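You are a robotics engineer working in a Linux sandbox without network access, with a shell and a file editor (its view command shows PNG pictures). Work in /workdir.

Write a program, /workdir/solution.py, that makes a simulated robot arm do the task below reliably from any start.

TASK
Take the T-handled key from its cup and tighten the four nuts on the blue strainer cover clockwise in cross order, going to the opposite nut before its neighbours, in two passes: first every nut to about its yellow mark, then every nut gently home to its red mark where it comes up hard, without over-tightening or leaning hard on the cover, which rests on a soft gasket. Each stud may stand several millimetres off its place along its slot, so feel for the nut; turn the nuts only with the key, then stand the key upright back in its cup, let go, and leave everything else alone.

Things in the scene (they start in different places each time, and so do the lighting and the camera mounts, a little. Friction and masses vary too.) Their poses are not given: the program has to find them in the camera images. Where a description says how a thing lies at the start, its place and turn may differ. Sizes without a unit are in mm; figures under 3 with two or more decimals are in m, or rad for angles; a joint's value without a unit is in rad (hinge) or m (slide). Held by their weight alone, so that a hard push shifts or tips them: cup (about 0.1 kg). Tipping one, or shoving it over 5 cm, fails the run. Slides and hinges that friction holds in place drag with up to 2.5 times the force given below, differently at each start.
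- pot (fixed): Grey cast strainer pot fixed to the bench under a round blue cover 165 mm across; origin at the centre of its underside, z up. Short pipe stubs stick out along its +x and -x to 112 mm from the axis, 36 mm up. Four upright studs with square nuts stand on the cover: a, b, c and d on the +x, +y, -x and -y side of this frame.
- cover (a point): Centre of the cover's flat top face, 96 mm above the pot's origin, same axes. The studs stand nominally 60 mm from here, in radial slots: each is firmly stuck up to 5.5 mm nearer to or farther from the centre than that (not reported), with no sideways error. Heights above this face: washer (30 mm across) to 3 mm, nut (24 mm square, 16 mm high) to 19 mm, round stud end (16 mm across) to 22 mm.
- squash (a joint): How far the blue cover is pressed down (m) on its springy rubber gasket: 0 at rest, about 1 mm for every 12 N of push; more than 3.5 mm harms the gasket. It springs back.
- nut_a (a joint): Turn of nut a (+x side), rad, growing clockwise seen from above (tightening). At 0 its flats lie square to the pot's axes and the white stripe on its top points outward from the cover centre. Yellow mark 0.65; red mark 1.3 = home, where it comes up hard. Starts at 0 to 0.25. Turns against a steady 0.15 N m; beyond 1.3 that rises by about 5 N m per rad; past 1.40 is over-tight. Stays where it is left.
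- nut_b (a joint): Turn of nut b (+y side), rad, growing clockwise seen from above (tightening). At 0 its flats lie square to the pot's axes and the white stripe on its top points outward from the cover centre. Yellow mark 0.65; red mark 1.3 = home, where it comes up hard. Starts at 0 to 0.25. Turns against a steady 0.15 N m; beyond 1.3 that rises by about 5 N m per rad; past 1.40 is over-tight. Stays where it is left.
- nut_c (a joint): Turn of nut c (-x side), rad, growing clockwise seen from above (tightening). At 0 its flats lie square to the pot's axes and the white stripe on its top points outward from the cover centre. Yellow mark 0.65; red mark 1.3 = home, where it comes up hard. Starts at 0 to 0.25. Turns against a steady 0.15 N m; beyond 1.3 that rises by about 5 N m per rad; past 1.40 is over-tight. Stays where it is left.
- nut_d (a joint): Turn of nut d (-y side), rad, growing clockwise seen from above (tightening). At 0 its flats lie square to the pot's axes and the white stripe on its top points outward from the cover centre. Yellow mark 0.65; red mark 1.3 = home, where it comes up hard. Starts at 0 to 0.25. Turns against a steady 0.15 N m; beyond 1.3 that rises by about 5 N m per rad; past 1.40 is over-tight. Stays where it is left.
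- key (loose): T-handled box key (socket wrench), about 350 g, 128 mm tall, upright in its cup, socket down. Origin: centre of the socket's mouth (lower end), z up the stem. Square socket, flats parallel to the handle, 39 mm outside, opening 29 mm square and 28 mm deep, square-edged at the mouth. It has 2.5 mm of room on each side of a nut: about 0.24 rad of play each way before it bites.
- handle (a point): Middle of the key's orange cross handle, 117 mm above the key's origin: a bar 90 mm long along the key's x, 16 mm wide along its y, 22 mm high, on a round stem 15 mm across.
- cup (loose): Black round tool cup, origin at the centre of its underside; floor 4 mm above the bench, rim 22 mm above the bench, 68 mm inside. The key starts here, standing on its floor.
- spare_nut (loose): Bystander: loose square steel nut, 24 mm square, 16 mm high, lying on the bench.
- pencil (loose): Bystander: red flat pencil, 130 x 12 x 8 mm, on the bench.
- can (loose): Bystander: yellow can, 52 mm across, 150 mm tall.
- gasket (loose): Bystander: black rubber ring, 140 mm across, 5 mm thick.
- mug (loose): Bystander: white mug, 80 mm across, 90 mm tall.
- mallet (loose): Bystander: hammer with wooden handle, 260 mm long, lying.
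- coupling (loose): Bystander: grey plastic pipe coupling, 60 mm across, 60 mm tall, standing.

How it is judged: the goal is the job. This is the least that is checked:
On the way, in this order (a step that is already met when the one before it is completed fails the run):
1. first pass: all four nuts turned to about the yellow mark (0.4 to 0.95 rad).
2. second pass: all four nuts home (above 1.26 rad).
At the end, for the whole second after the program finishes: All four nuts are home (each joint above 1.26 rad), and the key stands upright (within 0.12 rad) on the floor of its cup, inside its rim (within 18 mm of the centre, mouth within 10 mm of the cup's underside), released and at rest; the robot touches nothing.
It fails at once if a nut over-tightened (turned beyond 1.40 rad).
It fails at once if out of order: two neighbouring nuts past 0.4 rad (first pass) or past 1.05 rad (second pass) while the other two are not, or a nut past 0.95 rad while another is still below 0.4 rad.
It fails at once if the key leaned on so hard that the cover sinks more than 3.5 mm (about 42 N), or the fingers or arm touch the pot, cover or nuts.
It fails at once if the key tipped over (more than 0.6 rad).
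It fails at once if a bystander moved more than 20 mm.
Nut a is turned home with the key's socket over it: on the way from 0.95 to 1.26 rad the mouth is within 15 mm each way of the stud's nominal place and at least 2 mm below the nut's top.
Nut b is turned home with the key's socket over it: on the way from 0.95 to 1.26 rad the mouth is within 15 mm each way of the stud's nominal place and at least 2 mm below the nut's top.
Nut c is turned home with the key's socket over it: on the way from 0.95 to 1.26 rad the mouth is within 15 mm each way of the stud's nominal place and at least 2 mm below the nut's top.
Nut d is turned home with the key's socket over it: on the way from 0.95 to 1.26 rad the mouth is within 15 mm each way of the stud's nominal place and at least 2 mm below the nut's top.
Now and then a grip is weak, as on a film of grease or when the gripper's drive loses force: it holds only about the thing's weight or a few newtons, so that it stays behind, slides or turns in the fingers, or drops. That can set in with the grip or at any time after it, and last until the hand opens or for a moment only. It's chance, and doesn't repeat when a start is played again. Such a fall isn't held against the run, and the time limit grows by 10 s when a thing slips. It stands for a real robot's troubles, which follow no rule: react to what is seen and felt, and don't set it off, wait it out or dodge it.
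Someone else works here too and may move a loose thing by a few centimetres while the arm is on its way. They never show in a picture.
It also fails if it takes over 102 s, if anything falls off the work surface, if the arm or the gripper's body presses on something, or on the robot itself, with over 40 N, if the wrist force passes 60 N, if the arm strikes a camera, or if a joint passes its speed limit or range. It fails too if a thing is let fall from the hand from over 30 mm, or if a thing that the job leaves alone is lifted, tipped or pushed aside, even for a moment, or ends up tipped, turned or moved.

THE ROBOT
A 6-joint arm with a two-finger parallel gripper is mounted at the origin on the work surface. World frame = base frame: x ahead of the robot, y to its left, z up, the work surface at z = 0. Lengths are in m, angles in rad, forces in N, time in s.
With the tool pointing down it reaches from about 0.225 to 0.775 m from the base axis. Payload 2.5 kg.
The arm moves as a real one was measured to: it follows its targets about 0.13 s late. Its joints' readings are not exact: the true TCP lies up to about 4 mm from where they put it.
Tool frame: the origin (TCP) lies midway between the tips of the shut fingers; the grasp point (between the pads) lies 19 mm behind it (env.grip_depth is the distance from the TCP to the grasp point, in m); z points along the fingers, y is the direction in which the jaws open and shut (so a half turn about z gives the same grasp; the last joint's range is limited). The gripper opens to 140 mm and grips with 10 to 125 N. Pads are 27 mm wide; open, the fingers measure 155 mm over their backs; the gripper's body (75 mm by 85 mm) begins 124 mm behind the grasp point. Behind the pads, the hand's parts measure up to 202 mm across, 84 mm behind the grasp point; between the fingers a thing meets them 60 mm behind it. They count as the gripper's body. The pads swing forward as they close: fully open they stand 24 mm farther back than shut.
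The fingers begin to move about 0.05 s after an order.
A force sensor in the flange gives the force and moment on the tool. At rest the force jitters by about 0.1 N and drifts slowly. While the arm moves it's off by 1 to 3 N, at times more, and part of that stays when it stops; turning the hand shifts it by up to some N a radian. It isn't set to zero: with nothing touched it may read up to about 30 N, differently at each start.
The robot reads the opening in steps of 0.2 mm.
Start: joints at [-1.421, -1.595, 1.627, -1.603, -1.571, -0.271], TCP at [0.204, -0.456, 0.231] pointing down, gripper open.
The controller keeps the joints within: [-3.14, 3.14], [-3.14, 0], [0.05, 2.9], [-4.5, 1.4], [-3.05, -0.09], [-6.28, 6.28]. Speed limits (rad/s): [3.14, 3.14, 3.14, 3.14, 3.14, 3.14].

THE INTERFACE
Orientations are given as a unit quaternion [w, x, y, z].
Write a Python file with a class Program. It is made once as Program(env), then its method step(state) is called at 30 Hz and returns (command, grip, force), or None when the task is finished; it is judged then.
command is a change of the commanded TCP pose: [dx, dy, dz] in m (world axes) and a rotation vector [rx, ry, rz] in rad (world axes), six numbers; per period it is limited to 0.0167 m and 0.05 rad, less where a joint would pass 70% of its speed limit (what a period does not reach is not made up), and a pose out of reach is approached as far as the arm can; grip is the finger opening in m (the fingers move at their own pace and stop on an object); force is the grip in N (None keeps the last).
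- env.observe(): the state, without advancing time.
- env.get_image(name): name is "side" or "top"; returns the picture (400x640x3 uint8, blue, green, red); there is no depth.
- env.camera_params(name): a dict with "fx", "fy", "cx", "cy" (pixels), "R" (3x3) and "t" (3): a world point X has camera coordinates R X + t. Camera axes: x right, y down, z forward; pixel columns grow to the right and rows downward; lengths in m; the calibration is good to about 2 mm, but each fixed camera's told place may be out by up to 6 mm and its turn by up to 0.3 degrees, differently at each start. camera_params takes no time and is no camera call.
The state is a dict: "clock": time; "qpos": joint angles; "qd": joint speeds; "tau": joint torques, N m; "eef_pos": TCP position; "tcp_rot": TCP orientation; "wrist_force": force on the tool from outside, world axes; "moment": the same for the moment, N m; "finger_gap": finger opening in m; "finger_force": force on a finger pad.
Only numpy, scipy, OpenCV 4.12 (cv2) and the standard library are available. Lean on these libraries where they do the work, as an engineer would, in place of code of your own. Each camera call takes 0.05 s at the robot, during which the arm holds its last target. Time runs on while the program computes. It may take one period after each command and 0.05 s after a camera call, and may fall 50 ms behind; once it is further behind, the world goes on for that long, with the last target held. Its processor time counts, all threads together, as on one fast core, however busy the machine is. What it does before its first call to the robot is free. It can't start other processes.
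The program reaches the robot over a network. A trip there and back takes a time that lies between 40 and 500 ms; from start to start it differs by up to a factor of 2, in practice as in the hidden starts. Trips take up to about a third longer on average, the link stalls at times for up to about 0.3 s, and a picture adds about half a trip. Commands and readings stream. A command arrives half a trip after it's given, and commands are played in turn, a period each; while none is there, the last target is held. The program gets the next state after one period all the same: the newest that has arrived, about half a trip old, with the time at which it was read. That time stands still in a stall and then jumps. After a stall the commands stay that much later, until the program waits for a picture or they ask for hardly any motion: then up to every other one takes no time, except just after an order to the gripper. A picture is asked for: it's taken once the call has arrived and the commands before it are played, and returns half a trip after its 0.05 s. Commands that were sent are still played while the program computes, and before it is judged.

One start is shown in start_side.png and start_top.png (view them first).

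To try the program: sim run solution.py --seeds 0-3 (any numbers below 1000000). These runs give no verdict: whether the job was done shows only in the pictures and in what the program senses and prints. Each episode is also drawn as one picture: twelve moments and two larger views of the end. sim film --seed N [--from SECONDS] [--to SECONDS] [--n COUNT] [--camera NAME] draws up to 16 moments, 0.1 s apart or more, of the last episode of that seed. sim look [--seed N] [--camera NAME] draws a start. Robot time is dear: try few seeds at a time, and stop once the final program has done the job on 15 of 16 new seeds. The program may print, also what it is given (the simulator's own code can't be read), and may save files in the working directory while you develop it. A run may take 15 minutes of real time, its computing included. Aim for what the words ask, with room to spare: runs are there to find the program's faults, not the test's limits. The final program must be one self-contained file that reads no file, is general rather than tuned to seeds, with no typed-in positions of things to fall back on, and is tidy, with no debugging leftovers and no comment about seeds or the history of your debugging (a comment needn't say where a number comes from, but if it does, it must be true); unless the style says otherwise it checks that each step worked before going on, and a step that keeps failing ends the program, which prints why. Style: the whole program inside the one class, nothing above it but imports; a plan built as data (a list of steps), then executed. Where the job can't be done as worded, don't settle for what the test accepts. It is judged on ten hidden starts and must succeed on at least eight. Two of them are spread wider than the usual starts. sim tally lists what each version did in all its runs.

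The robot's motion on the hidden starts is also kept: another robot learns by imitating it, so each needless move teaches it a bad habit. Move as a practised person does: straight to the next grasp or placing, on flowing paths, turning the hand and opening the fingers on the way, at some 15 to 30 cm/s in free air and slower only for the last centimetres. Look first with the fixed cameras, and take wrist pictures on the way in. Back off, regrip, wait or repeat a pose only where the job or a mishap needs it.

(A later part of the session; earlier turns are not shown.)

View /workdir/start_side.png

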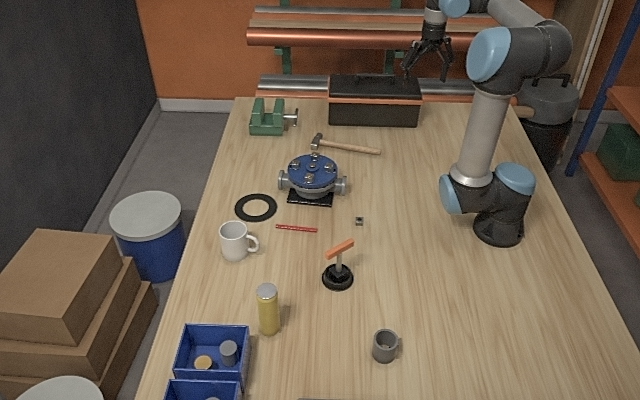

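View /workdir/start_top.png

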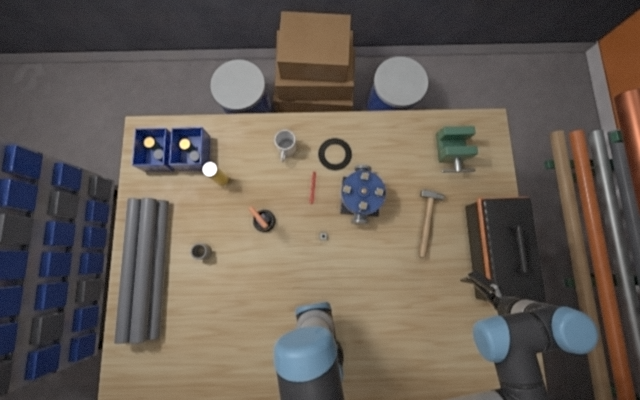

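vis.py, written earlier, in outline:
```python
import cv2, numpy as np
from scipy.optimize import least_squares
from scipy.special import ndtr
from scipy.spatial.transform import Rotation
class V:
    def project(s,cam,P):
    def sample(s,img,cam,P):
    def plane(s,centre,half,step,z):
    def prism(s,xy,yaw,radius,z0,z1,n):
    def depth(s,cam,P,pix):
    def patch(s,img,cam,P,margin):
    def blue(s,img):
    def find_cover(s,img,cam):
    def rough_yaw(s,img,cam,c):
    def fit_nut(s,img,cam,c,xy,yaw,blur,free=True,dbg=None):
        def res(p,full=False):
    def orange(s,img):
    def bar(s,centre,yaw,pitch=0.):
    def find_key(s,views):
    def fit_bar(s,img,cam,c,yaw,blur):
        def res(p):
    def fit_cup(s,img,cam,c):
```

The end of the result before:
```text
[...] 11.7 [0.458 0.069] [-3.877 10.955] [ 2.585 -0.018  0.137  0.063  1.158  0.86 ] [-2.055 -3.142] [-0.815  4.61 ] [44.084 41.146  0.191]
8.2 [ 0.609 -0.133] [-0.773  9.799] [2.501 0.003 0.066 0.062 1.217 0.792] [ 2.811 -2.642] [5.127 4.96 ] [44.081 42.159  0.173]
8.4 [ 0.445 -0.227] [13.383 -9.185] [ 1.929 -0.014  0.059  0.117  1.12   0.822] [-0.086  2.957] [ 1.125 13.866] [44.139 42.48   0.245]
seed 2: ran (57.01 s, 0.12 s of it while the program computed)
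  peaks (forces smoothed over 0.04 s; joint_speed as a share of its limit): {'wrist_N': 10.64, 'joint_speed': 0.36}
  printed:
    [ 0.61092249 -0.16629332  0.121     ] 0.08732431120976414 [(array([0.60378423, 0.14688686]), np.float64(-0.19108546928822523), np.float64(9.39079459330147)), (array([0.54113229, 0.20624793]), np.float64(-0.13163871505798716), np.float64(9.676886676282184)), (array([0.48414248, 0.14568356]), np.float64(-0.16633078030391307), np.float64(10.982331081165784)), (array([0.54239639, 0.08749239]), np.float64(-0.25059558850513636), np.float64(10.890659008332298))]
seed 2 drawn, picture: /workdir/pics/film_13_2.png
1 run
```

```bash
cd /workdir; cat > pl.py <<'E'
import numpy as np,cv2
def plot(t,series,fn='z.png',tags=None,W=1900,H=190):
    out=[]
    for name,Y in series:
        Y=np.array(Y).reshape(len(t),-1);im=np.full((H,W,3),255,np.uint8);lo,hi=Y.min(),Y.max()+1e-9
        x=60+(t-t[0])/(t[-1]-t[0])*(W-70)
        for v in np.linspace(lo,hi,5):
            y=int(H-8-(v-lo)/(hi-lo)*(H-20));cv2.line(im,(60,y),(W,y),(225,)*3);cv2.putText(im,f'{v:.3g}',(0,y+4),0,.4,(0,0,0))
        if tags:
            for i in range(1,len(t)):
                if tags[i]!=tags[i-1]: cv2.line(im,(int(x[i]),0),(int(x[i]),H),(200,)*3); not out and cv2.putText(im,f'{tags[i]}',(int(x[i]),25+12*(i%5)),0,.4,(0,0,0)); len(out)==1 and cv2.putText(im,f'{t[i]:.1f}',(int(x[i]),25+12*(i%5)),0,.35,(0,0,0))
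        for j in range(Y.shape[1]):
            cv2.polylines(im,[np.c_[x,H-8-(Y[:,j]-lo)/(hi-lo)*(H-20)].astype(np.int32)],False,[(0,0,220),(0,150,0),(220,0,0),(0,0,0)][j%4],1,16)
        cv2.putText(im,name,(70,12),0,.5,(0,0,0));out.append(im)
    cv2.imwrite(fn,np.vstack(out))
E
cat > a1.py <<'E'
from pl import *
import pickle
from vis import V
np.set_printoptions(precision=3,suppress=True,linewidth=200)
L,P,cam=pickle.load(open('ex.pkl','rb'))
g=lambda k:np.array([l[k] for l in L]);t=g('clock');tags=[l['tag'] for l in L]
F=g('wrist_force');M=g('moment')
plot(t,[('z',np.c_[g('eef_pos')[:,2],g('cmd')[:,2]].clip(.19,.26)),('err',(g('eef_pos')-g('cmd')[:,:3]).clip(-.002,.002)*1000),('F',F-F[0]),('M',M-M[0]),('Mz',M[:,2]),('gap',g('finger_gap').clip(0,.02)),('ff',g('finger_force'))],tags=tags)
T=np.array(tags)
for j in range(9):
    a=np.where(T==f'm{j}')[0][-8:];b=np.where(T==f'h{j}')[0][-8:]
    print(j,g('cmd')[b[-1]]*1000,g('eef_pos')[b[-1]]*1000,F[b].mean(0)-F[a].mean(0),M[b].mean(0)-M[a].mean(0),F[a].std(0),M[a].std(0))
o=[]
for k,(im,st) in P.items():
    if k=='start':continue
    r=[]
    for n in('side','top'):
        u,w=V().project(cam[n],st['eef_pos']-[0,0,.05]).astype(int); r.append(cv2.resize(im[n][w-48:w+48,u-40:u+40],None,fx=4,fy=4,interpolation=2))
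    o.append(np.hstack(r)); cv2.putText(o[-1],k,(5,20),0,.7,(255,255,255))
while len(o)%3:o.append(o[0]*0)
cv2.imwrite('z2.png',np.vstack([np.hstack(o[i:i+3]) for i in range(0,len(o),3)]))
E
python3 a1.py
```

View /workdir/z.png

View /workdir/z2.png

```text
0 [ 605.517  151.545  216.867 -118.921] [605.66  151.599 217.527] [-1.133  0.457  9.735] [ 0.035  0.636 -0.013] [0.123 0.082 0.131] [0.004 0.003 0.004]
1 [ 610.517  151.545  216.467 -118.921] [610.744 151.587 217.347] [-0.982  0.008 11.391] [ 0.041  0.686 -0.014] [0.088 0.139 0.153] [0.004 0.005 0.003]
2 [ 600.517  151.545  216.733 -118.921] [600.645 151.583 217.411] [-1.816 -0.201  9.904] [ 0.012  0.702 -0.02 ] [0.057 0.151 0.101] [0.004 0.013 0.002]
3 [ 605.517  156.545  217.    -118.921] [605.646 156.6   217.634] [-1.349  0.195  9.63 ] [ 0.003  0.602 -0.018] [0.11  0.105 0.074] [0.007 0.006 0.004]
4 [ 605.517  146.545  213.4   -118.921] [605.729 146.571 214.263] [-0.932  0.061 12.194] [-0.017  0.733 -0.01 ] [0.182 0.167 0.292] [0.01  0.003 0.003]
5 [ 615.517  151.545  216.2   -118.921] [615.819 151.595 217.259] [-0.665  0.34  13.125] [ 0.025  0.686 -0.007] [0.266 0.16  0.236] [0.008 0.018 0.003]
6 [ 605.517  161.545  216.867 -118.921] [605.652 161.6   217.527] [-0.856  0.167  9.76 ] [ 0.022  0.624 -0.016] [0.23  0.166 0.227] [0.012 0.015 0.004]
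7 [ 595.517  151.545  216.733 -118.921] [595.597 151.583 217.36 ] [-1.256  0.1   10.295] [ 0.012  0.755 -0.013] [0.271 0.129 0.16 ] [0.012 0.013 0.003]
8 [ 605.517  141.545  205.933 -118.921] [605.346 141.535 205.632] [0.142 0.526 0.4  ] [0.    0.02  0.007] [0.174 0.169 0.171] [0.014 0.015 0.005]
```

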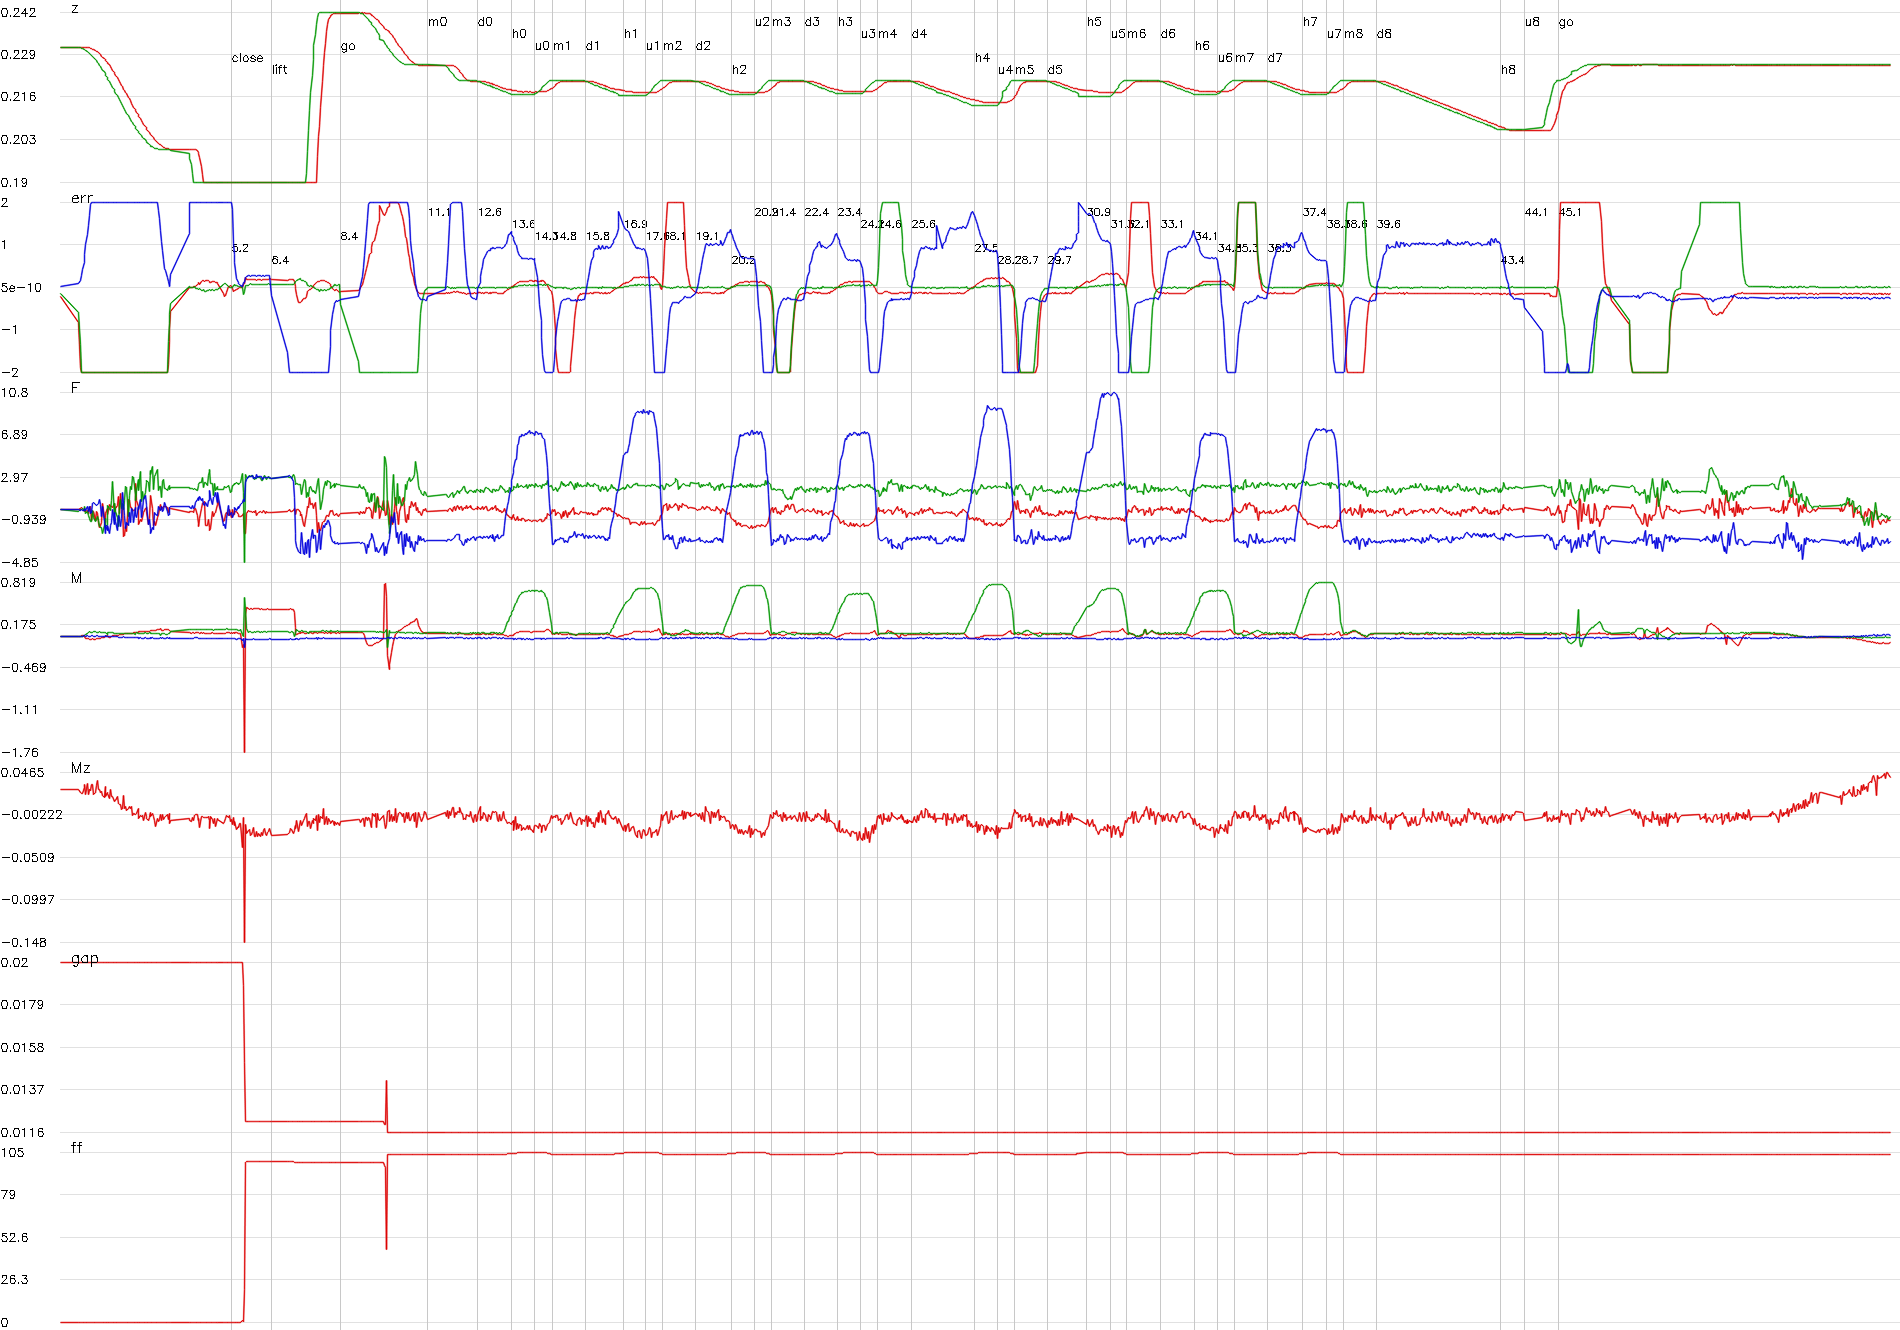

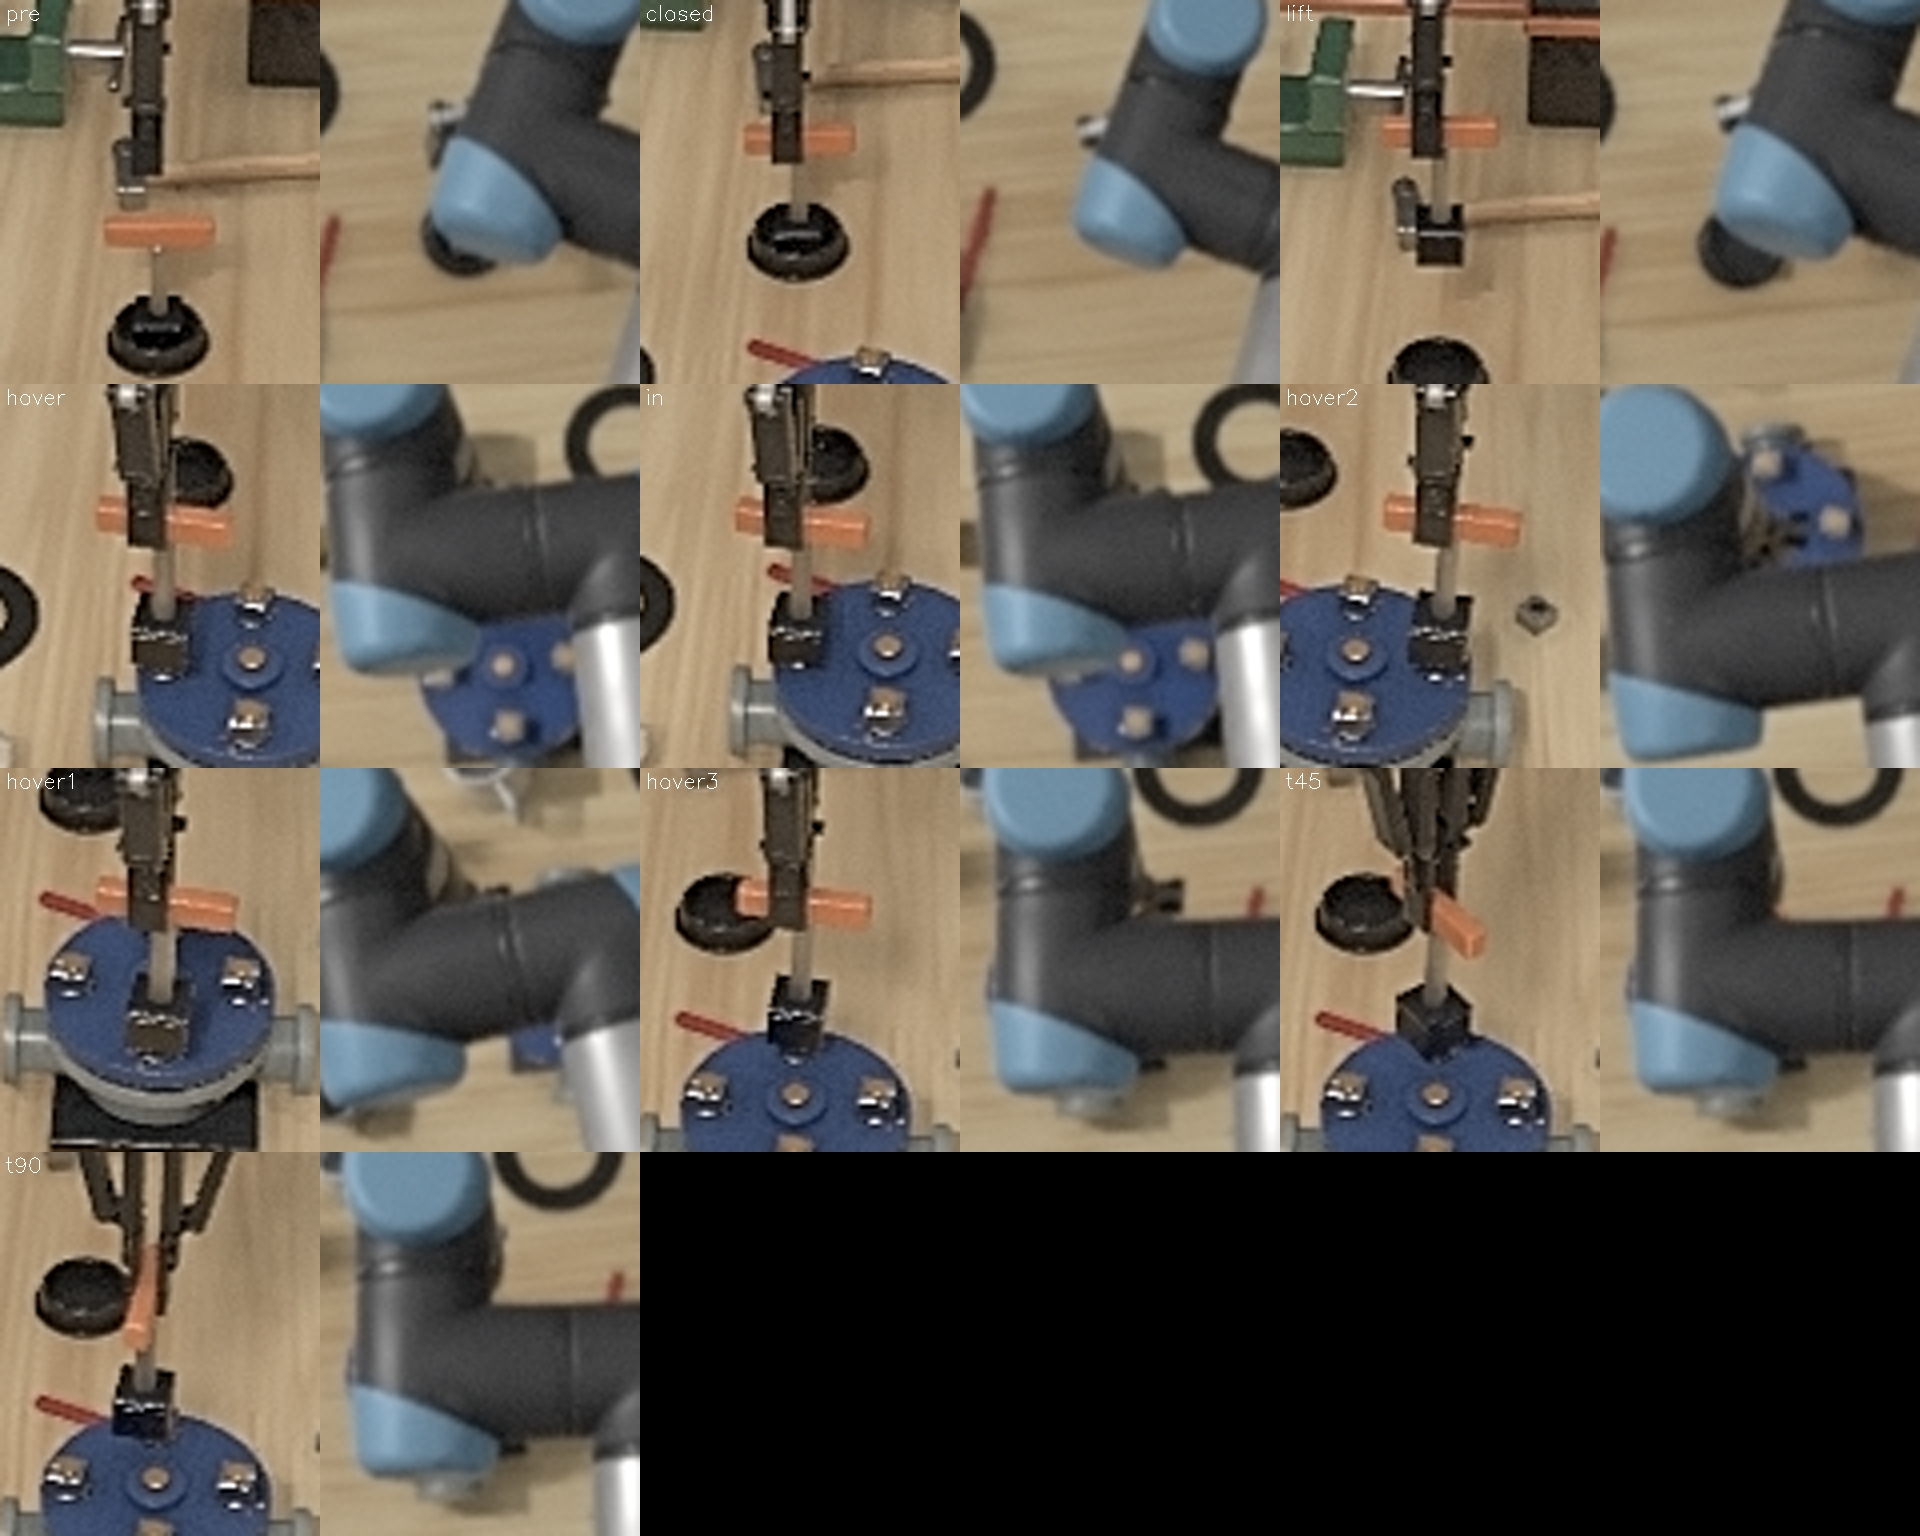

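```bash
cd /workdir; cat > part_vis.py <<'E'
    # ------------------------------------------------------------------ geometry

    @staticmethod
    def along(angle):
        return np.array([np.cos(angle), np.sin(angle)])

    @staticmethod
    def nearest(angle, reference, period):
        """The equivalent of angle (modulo period) that is closest to reference."""
        return reference + (angle - reference + period / 2) % period - period / 2

    @staticmethod
    def box(origin, yaw, size, centre=(0, 0, 0), pitch=0.0):
        """Corners of a box in a frame at origin; the last four are its top face."""
        signs = np.array([[x, y, z] for z in (-.5, .5) for x in (-.5, .5) for y in (-.5, .5)])
        return origin + Rotation.from_euler("yz", [pitch, yaw]).apply(signs * size + centre)

    @staticmethod
    def drum(xy, radius, *heights):
        a = np.linspace(0, 2 * np.pi, 20, endpoint=False)
        ring = xy[:2] + radius * np.c_[np.cos(a), np.sin(a)]
        return np.vstack([np.c_[ring, np.full(len(a), z)] for z in heights])

    @staticmethod
    def grid(xy, half, step, z):
        a = np.arange(-half, half + step / 2, step)
        x, y = np.meshgrid(xy[0] + a, xy[1] + a)
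        return np.stack([x, y, np.full_like(x, z)], -1)

    def fingers(self, tcp, yaw, gap):
        """The two finger tips, the one farther from the side camera first."""
        back = 0.024 * (gap / 0.14) ** 2
        tips = [self.box(tcp, yaw, self.FINGER, (0, side * (gap + self.FINGER[1]) / 2, back + self.FINGER[2] / 2))
                for side in (-1, 1)]
        return sorted(tips, key=lambda tip: -tip.mean(0) @ self.cams["side"]["R"][2])

    # ------------------------------------------------------------------ image tools

    def project(self, cam, points):
        c = self.cams[cam]
        p = points @ c["R"].T + c["t"]
        return p[..., :2] / p[..., 2:] * [c["fx"], c["fy"]] + [c["cx"], c["cy"]]

    def sample(self, cam, image, points):
        return cv2.remap(image, self.project(cam, points).astype(np.float32), None, cv2.INTER_LINEAR)

    def window(self, cam, points, margin):
        """Image slices round the points, and the pixel coordinates in them."""
        uv = self.project(cam, points)
        u0, v0 = np.clip(uv.min(0) - margin, 0, (630, 390)).astype(int)
        u1, v1 = np.clip(uv.max(0) + margin + 1, 10, (640, 400)).astype(int)
        return np.s_[v0:v1, u0:u1], np.dstack(np.meshgrid(np.arange(u0, u1), np.arange(v0, v1))).astype(float)

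    def inset(self, cam, solid, pixels):
        """How far (in pixels) each pixel lies inside the outline of a convex solid."""
        uv = self.project(cam, solid)
        hull = uv[cv2.convexHull(uv.astype(np.float32), returnPoints=False)[:, 0]]
        normals = (np.roll(hull, -1, 0) - hull) @ [[0, 1], [-1, 0]]
        normals /= np.linalg.norm(normals, axis=1, keepdims=True)
        return (np.tensordot(normals, pixels, (1, 2)) - (hull * normals).sum(1)[:, None, None]).min(0)

    def fit(self, cam, channels, solids, spread, margin=4, keep=None, backdrop=None):
        """Render and compare: the parameters for which solids(p) best explain the picture.

        solids(p) lists convex solids from back to front, each of one unknown colour. channels are
        (image, blur) pairs, spread is the prior width of p about zero, keep(pixels) selects the pixels
        that count and backdrop shows the scene without the solids. Also returns the share explained.
        """
        spread = np.array(spread)
        area, pixels = self.window(cam, np.vstack(solids(0 * spread)), margin)
        use = keep(pixels) if keep else np.ones(pixels.shape[:2], bool)
        if use.sum() < 30:
            return 0 * spread, 0.0
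        behind = [b[area] for b, _ in backdrop] if backdrop else [1.0] * len(channels)

        def misfit(shapes):
            layers = [np.ones(use.shape)]
            for solid in shapes:
                cover = np.clip(0.5 + self.inset(cam, solid, pixels), 0, 1)
                layers = [layer * (1 - cover) for layer in layers] + [cover]
            errors = []
            for (image, blur), back in zip(channels, behind):
                soft = [cv2.GaussianBlur(layer, (0, 0), blur) for layer in layers]
                basis = np.stack([(soft[0] * back)[use]] + [layer[use] for layer in soft[1:]], 1)
                seen = image[area][use]
                colours = np.linalg.solve(basis.T @ basis + 1e-3 * np.eye(len(soft)), basis.T @ seen)
                errors.append(basis @ colours - seen)
            return np.concatenate(errors)

        best = least_squares(lambda p: np.r_[misfit(solids(p * spread)), 6 * p], 0 * spread,
                             loss="soft_l1", f_scale=8, ftol=1e-3, max_nfev=25)
        return best.x * spread, 1 - np.sum(best.fun ** 2) / np.sum(misfit([]) ** 2)

    def colours(self, cam, picture):
        """Brightness and two colour differences, each with the blur it has in this camera."""
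        b, g, r = cv2.split(picture.astype(np.float32))
        grey = 0.114 * b + 0.587 * g + 0.299 * r
        sharp, soft = self.BLUR[cam]
        return [(grey, sharp), (b - grey, soft), (r - grey, soft)]

    def orange(self, cam, picture):
        """Red in excess of the bench's own: near zero on wood and on black."""
        _, g, r = cv2.split(picture.astype(np.float32))
        bench = self.sample(cam, r / (g + 1), self.grid(self.WORK_CENTRE, 0.25, 0.01, 0.0))
        return np.maximum(r - np.median(bench) * g, 0)

    # ------------------------------------------------------------------ finding things

    def find_cover(self, top):
        """Rough centre and turn of the cover: a blue disc with four nuts that are not blue."""
        b, _, r = cv2.split(top.astype(np.float32))
        blue = (b - r) / (b + r + 20)
        places = self.grid(self.WORK_CENTRE, self.WORK_HALF, 0.004, self.COVER_Z)
        radius = np.linalg.norm(self.grid((0, 0), 0.104, 0.004, 0.0), axis=2)
        disc = radius < self.COVER_R
        kernel = np.where(disc, 1.0, -1.5 * (radius < 0.104)) / disc.sum()
        score = cv2.filter2D((self.sample("top", blue, places) > 0.1).astype(np.float32), -1, kernel)
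        if score.max() < 0.4:
            raise self.Failure("the blue cover is not in sight")
        centre = places.reshape(-1, 3)[score.argmax(), :2]
        a, r = np.meshgrid(np.linspace(0, 2 * np.pi, 72, endpoint=False), np.linspace(0.052, 0.068, 5))
        ring = np.stack([centre[0] + r * np.cos(a), centre[1] + r * np.sin(a), np.full_like(a, self.NUT_Z)], -1)
        return centre, np.angle(-np.sum(self.sample("top", blue, ring) * np.exp(4j * a))) / 4

    def nut_solids(self, xy, yaw):
        nut = self.box(np.r_[xy, self.NUT_Z - 0.009], yaw, (0.024, 0.024, 0.018))
        return [self.drum(xy, 0.015, self.COVER_Z + 0.002), nut, nut[4:]]

    def on_cover(self, cam, centre):
        return lambda pixels: self.inset(cam, self.drum(centre, self.COVER_R, self.COVER_Z), pixels) > 1.5

    def find_nuts(self, top):
        """Places of the four nuts, the way their flats lie, and the turn of the pot."""
        centre, yaw = self.find_cover(top)
        channels = self.colours("top", top)
        places, flats = [], []
        for i in range(4):
            guess = centre + self.STUD_R * self.along(yaw + i * np.pi / 2)
            p, _ = self.fit("top", channels, lambda p: self.nut_solids(guess + p[:2], yaw - self.START_TURN + p[2]),
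                            (0.005, 0.005, 0.07), margin=2, keep=self.on_cover("top", centre))
            places.append(guess + p[:2])
            flats.append(yaw - self.START_TURN + p[2])
        a, b, c, d = (complex(*place) for place in places)
        return np.array(places), np.array(flats), np.angle((a - c) - 1j * (b - d))

    def side_shift(self, side, places, flats):
        """Where the side camera sees the nuts, relative to where the top camera does."""
        b, _, r = cv2.split(side.astype(np.float32))
        blue = ((b - r) / (b + r + 20) > 0.1).astype(np.float32)
        centre = places.mean(0)
        plane = self.grid(centre, 0.12, 0.002, self.COVER_Z - 0.004)
        seen = self.sample("side", blue, plane) > 0.5
        outline = cv2.convexHull(plane[seen & (np.linalg.norm(plane[..., :2] - centre, axis=2) < 0.11)][:, :2].astype(np.float32))
        m = cv2.moments(outline * 1000)
        rough = np.array([m["m10"], m["m01"]]) / m["m00"] / 1000 - centre

        def solids(p):
            return [s for xy, yaw in zip(places, flats) for s in self.nut_solids(xy + rough + p, yaw)]

        p, _ = self.fit("side", self.colours("side", side)[1:], solids, (0.004, 0.004), 2, self.on_cover("side", centre + rough))
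        return rough + p

    def handle_scores(self, cam, picture, near, reach, z):
        """Match of the handle's outline over a grid of places, and the best turn at each."""
        _, g, r = cv2.split(picture.astype(np.float32))
        b = picture[..., 0]
        share = self.orange(cam, picture) / (r + 40)
        likely = np.clip(share / 0.15, 0, 1) * np.clip((g - b) / (np.abs(r - g) + 1) / 0.25, 0, 1)
        places = self.grid(near, reach + 0.072, 0.004, z)
        flat = self.sample(cam, likely.astype(np.float32), places)
        pixels = self.project(cam, self.grid(near, 0.072, 0.004, z))
        yaws = np.linspace(0, np.pi, 18, endpoint=False)
        scores = []
        for yaw in yaws:
            depth = self.inset(cam, self.box(np.r_[near[:2], z], yaw, self.HANDLE), pixels)
            kernel = np.where(depth > 0, 1.0, -0.5 * (depth > -4)) / np.sum(depth > 0)
            scores.append(cv2.matchTemplate(flat, kernel.astype(np.float32), cv2.TM_CCORR))
        return places[18:-18, 18:-18], np.max(scores, 0), yaws[np.argmax(scores, 0)]

    def find_handle(self, cam, picture, near, reach, z):
        """Place and turn of the handle of the standing key, or None."""
        places, scores, yaws = self.handle_scores(cam, picture, near, reach, z)
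        if scores.max() < 0.35:
            return None
        place, yaw = places.reshape(-1, 3)[scores.argmax()], yaws.flat[scores.argmax()]

        def solids(p):
            bar = self.box(place + [p[0], p[1], 0], yaw + p[2], self.HANDLE)
            return [bar, bar[4:]]

        p, _ = self.fit(cam, [(self.orange(cam, picture), self.BLUR[cam][1])], solids, (0.01, 0.01, 0.3))
        return place[:2] + p[:2], yaw + p[2]

    def find_key(self, top, side):
        """Rough place of the key: where both cameras see a handle at the height of the handle."""
        (places, above, _), (_, aside, _) = (
            self.handle_scores(cam, picture, self.WORK_CENTRE, self.WORK_HALF, self.FLOOR_Z + self.HANDLE_Z)
            for cam, picture in (("top", top), ("side", side)))
        score = np.maximum(above, 0) * np.maximum(cv2.dilate(aside, np.ones((11, 11))), 0)
        return places.reshape(-1, 3)[score.argmax(), :2]

    def hand_shift(self, side, tcp, yaw, gap):
        """Where the side camera sees the open fingers, relative to where the joints put them."""
        def keep(pixels):
            lower = [np.vstack([tip[:4], tip[:4] + [0, 0, 0.02]]) for tip in self.fingers(tcp + rough, yaw, gap)]
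            return np.max([self.inset("side", tip, pixels) for tip in lower], 0) > -4

        channels, backdrop = self.colours("side", side), self.colours("side", self.backdrop)
        grey, empty = channels[0][0], backdrop[0][0]
        area, pixels = self.window("side", np.vstack(self.fingers(tcp, yaw, gap)), 12)
        tone = np.percentile(grey[area], 8)
        gain = np.abs(grey - empty)[area] - np.abs(grey - tone)[area]

        def evidence(shift):
            depth = np.max([self.inset("side", tip, pixels) for tip in self.fingers(tcp + shift, yaw, gap)], 0)
            return gain[depth > 0].sum() - 1e4 * np.linalg.norm(shift)

        rough = max(self.grid((0, 0), 0.021, 0.003, 0.0).reshape(-1, 3), key=evidence)
        p, quality = self.fit("side", channels, lambda p: self.fingers(tcp + rough + [*p, 0], yaw, gap),
                              (0.004, 0.004), keep=keep, backdrop=backdrop)
        return rough[:2] + p, quality

    def key_in_hand(self, side, tcp, yaw, gap, shift, offset, drop):
        """Fit of hand and key: the camera's shift, the handle's offset and drop in the hand, and its tilt."""
        def solids(p):
            hand = tcp + [*(shift + p[:2]), 0]
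            handle = hand + [*(offset + p[2]) * self.along(yaw), self.HANDLE_Z - drop - p[3]]
            socket = self.box(handle, yaw, self.SOCKET, (0, 0, self.SOCKET[2] / 2 - self.HANDLE_Z), p[4])
            stem = self.box(handle, self.face_on, (0.015, 0.008, 0.001), (0, 0, -0.011))[:4]
            stem = np.vstack([stem, stem - stem.mean(0) + socket[4:].mean(0)])
            far, near = self.fingers(hand, yaw, gap)
            return [socket, socket[4:], stem, far, self.box(handle, yaw, self.HANDLE, pitch=p[4]), near]

        top_row = self.project("side", tcp + [*shift, 0.055])[1]
        p, quality = self.fit("side", self.colours("side", side), solids, (0.004, 0.004, 0.005, 0.008, 0.08), 5,
                              lambda pixels: pixels[..., 1] > top_row, self.colours("side", self.backdrop))
        self.last_solids = solids(p)
        return shift + p[:2], offset + p[2], drop + p[3], p[4], quality
E
cat > head0.py <<'E'
import cv2
import numpy as np
from scipy.optimize import least_squares
from scipy.spatial.transform import Rotation
class Program:
    COVER_Z, COVER_R, NUT_Z, STUD_Z, STUD_R = 0.096, 0.0825, 0.115, 0.118, 0.060
    HANDLE_Z, FLOOR_Z=0.117,0.004
    HANDLE=(0.090,0.016,0.022); SOCKET=(0.039,0.039,0.034); FINGER=(0.027,0.008,0.065)
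    BLUR={'top':(0.9,1.5),'side':(0.5,1.2)}
    WORK_CENTRE=np.array([.52,0]); WORK_HALF=.40; START_TURN=.125; face_on=0
    class Failure(Exception): pass
E
cat head0.py part_vis.py > vv.py
cat > v5.py <<'E'
from vv import *
import pickle,time
v=Program();np.set_printoptions(precision=3,suppress=True,linewidth=200)
for k in range(12):
    d=pickle.load(open(f'data/{k}.pkl','rb'));v.cams={n:d[n+'_p'] for n in('top','side')}
    top,side=d['top'][0],d['side'][0];t=time.time()
    P,fl,y=v.find_nuts(top);t1=time.time();sh=v.side_shift(side,P,fl);t2=time.time()
    Q=np.array([complex(*p) for p in P])*np.exp(-1j*y);c=complex((Q[1].real+Q[3].real)/2,(Q[0].imag+Q[2].imag)/2)
    k0=v.find_key(top,side);a=v.find_handle('top',top,k0,.012,.121);b=v.find_handle('side',side,k0,.06,.121)
    sc=[v.handle_scores(n,d[n][0],k0,.03,.121)[1].max() for n in('top','side')]
    print(k,np.round(abs(Q-c)*1000-60,1),np.round((Q[0]-Q[2]).imag*1000,2),y-fl,'shift',sh*1000,(b[0]-a[0])*1000,np.array([a[1],b[1]-a[1]]),np.array(sc),np.diff([t,t1,t2,time.time()]))
L,P,v.cams=pickle.load(open('ex.pkl','rb'));v.backdrop=P['start'][0]['side']
def pose(st):
    R=Rotation.from_quat(st['tcp_rot'],scalar_first=True).as_matrix();return st['eef_pos'],np.arctan2(R[1,0],R[0,0]),st['finger_gap']
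t=time.time();sh,q=v.hand_shift(P['pre'][0]['side'],*pose(P['pre'][1]));print(sh,q,time.time()-t)
o=[]
for k in('lift','hover','in','hover2','hover1','hover3','t45','t90'):
    t=time.time();im=P[k][0]['side'];p,y,g=pose(P[k][1]);r=v.key_in_hand(im,p,y,.014,sh,-.008,.098);print(k,r[0]*1000,np.array(r[1:])*[1000,1000,1,1],time.time()-t)
    u,w=v.project('side',p-[0,0,.03]).astype(int);c=cv2.resize(im[w-36:w+40,u-30:u+30],None,fx=8,fy=8,interpolation=2)
    for s in v.last_solids: cv2.polylines(c,[cv2.convexHull(((v.project('side',s)-[u-30,w-36]+.5)*8).astype(np.int32))],True,(0,255,0))
    o.append(c)
cv2.imwrite('z.png',np.vstack([np.hstack(o[:4]),np.hstack(o[4:])]))
E
python3 v5.py
```

View /workdir/z.png

```text
0 [ 1.7 -1.2 -0.5 -4.6] 0.59 [0.035 0.253 0.047 0.202] shift [-6.374  4.912] [-6.873  7.869] [0.475 0.013] [0.569 0.79 ] [0.288 0.076 0.205]
1 [-0.5 -1.4 -2.5  4. ] 0.75 [0.21  0.164 0.14  0.113] shift [ 3.25  -8.532] [ 2.439 -6.395] [ 1.539 -0.   ] [0.531 0.757] [0.209 0.139 0.232]
2 [ 2.8  3.8 -1.  -1.7] 0.03 [ 0.17   0.089  0.156 -0.016] shift [-1.53  -2.899] [ 0.149 -1.32 ] [0.682 0.003] [0.445 0.773] [0.156 0.083 0.234]
3 [4.9 1.1 2.4 3.9] 0.26 [0.176 0.167 0.116 0.207] shift [3.33  5.116] [5.298 0.639] [0.72  0.107] [0.625 0.66 ] [0.243 0.158 0.275]
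4 [ 3.1  0.1 -1.9 -1.9] 0.41 [0.128 0.138 0.104 0.187] shift [3.248 7.746] [3.634 9.653] [ 0.075 -0.041] [0.47  0.677] [0.247 0.101 0.286]
5 [-0.1  2.9 -3.   2.9] 0.11 [0.23  0.286 0.13  0.164] shift [3.52  4.569] [4.451 5.691] [ 0.652 -0.03 ] [0.475 0.721] [0.234 0.113 0.275]
6 [-2.  -0.7  0.1  3.2] -0.17 [0.115 0.132 0.273 0.194] shift [4.036 5.061] [-1.24   2.501] [ 2.213 -0.035] [0.363 0.704] [0.224 0.078 0.243]
7 [ 1.   2.   5.9 -2.2] -0.22 [0.095 0.115 0.144 0.268] shift [5.553 2.671] [5.918 0.761] [0.393 0.024] [0.525 0.713] [0.233 0.145 0.264]
8 [2.9 2.2 2.3 5.5] 0.53 [0.102 0.178 0.066 0.075] shift [-4.586 -5.338] [-5.777 -4.779] [0.432 0.016] [0.571 0.753] [0.214 0.077 0.239]
9 [ 2.4 -0.5  3.8 -0.7] -0.62 [0.206 0.206 0.276 0.049] shift [-2.63  15.604] [-5.134 10.549] [ 2.584 -0.017] [0.43 0.78] [0.184 0.088 0.284]
10 [ 1.9 -3.8  5.6 -1.3] -0.69 [0.291 0.086 0.345 0.223] shift [35.186  0.526] [-0.22   9.665] [2.5   0.003] [0.425 0.676] [0.276 0.271 0.219]
11 [2.5 4.3 1.6 6.5] 0.11 [0.072 0.014 0.188 0.127] shift [12.613 -1.871] [ 15.821 -13.432] [ 1.919 -0.008] [0.399 0.635] [0.19  0.095 0.227]
[0.012 0.01 ] 0.8528568645899053 0.2196362018585205
lift [11.126  8.181] [ -9.543 101.693   0.001   0.819] 0.18191099166870117
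hover [8.403 7.074] [ -8.977 106.837  -0.011   0.812] 0.24068355560302734
in [9.623 7.226] [-11.315 106.757  -0.027   0.781] 0.26651525497436523
hover2 [8.86 7.  ] [-10.048 107.502  -0.03    0.807] 0.18173003196716309
hover1 [8.953 6.855] [-10.601 104.838  -0.021   0.812] 0.1807403564453125
hover3 [9.471 7.213] [ -9.923 106.232  -0.026   0.802] 0.2163691520690918
t45 [11.025  5.638] [-11.127 108.165  -0.009   0.795] 0.24278950691223145
t90 [11.188  2.511] [ -3.627 114.708   0.025   0.725] 0.1560046672821045
```

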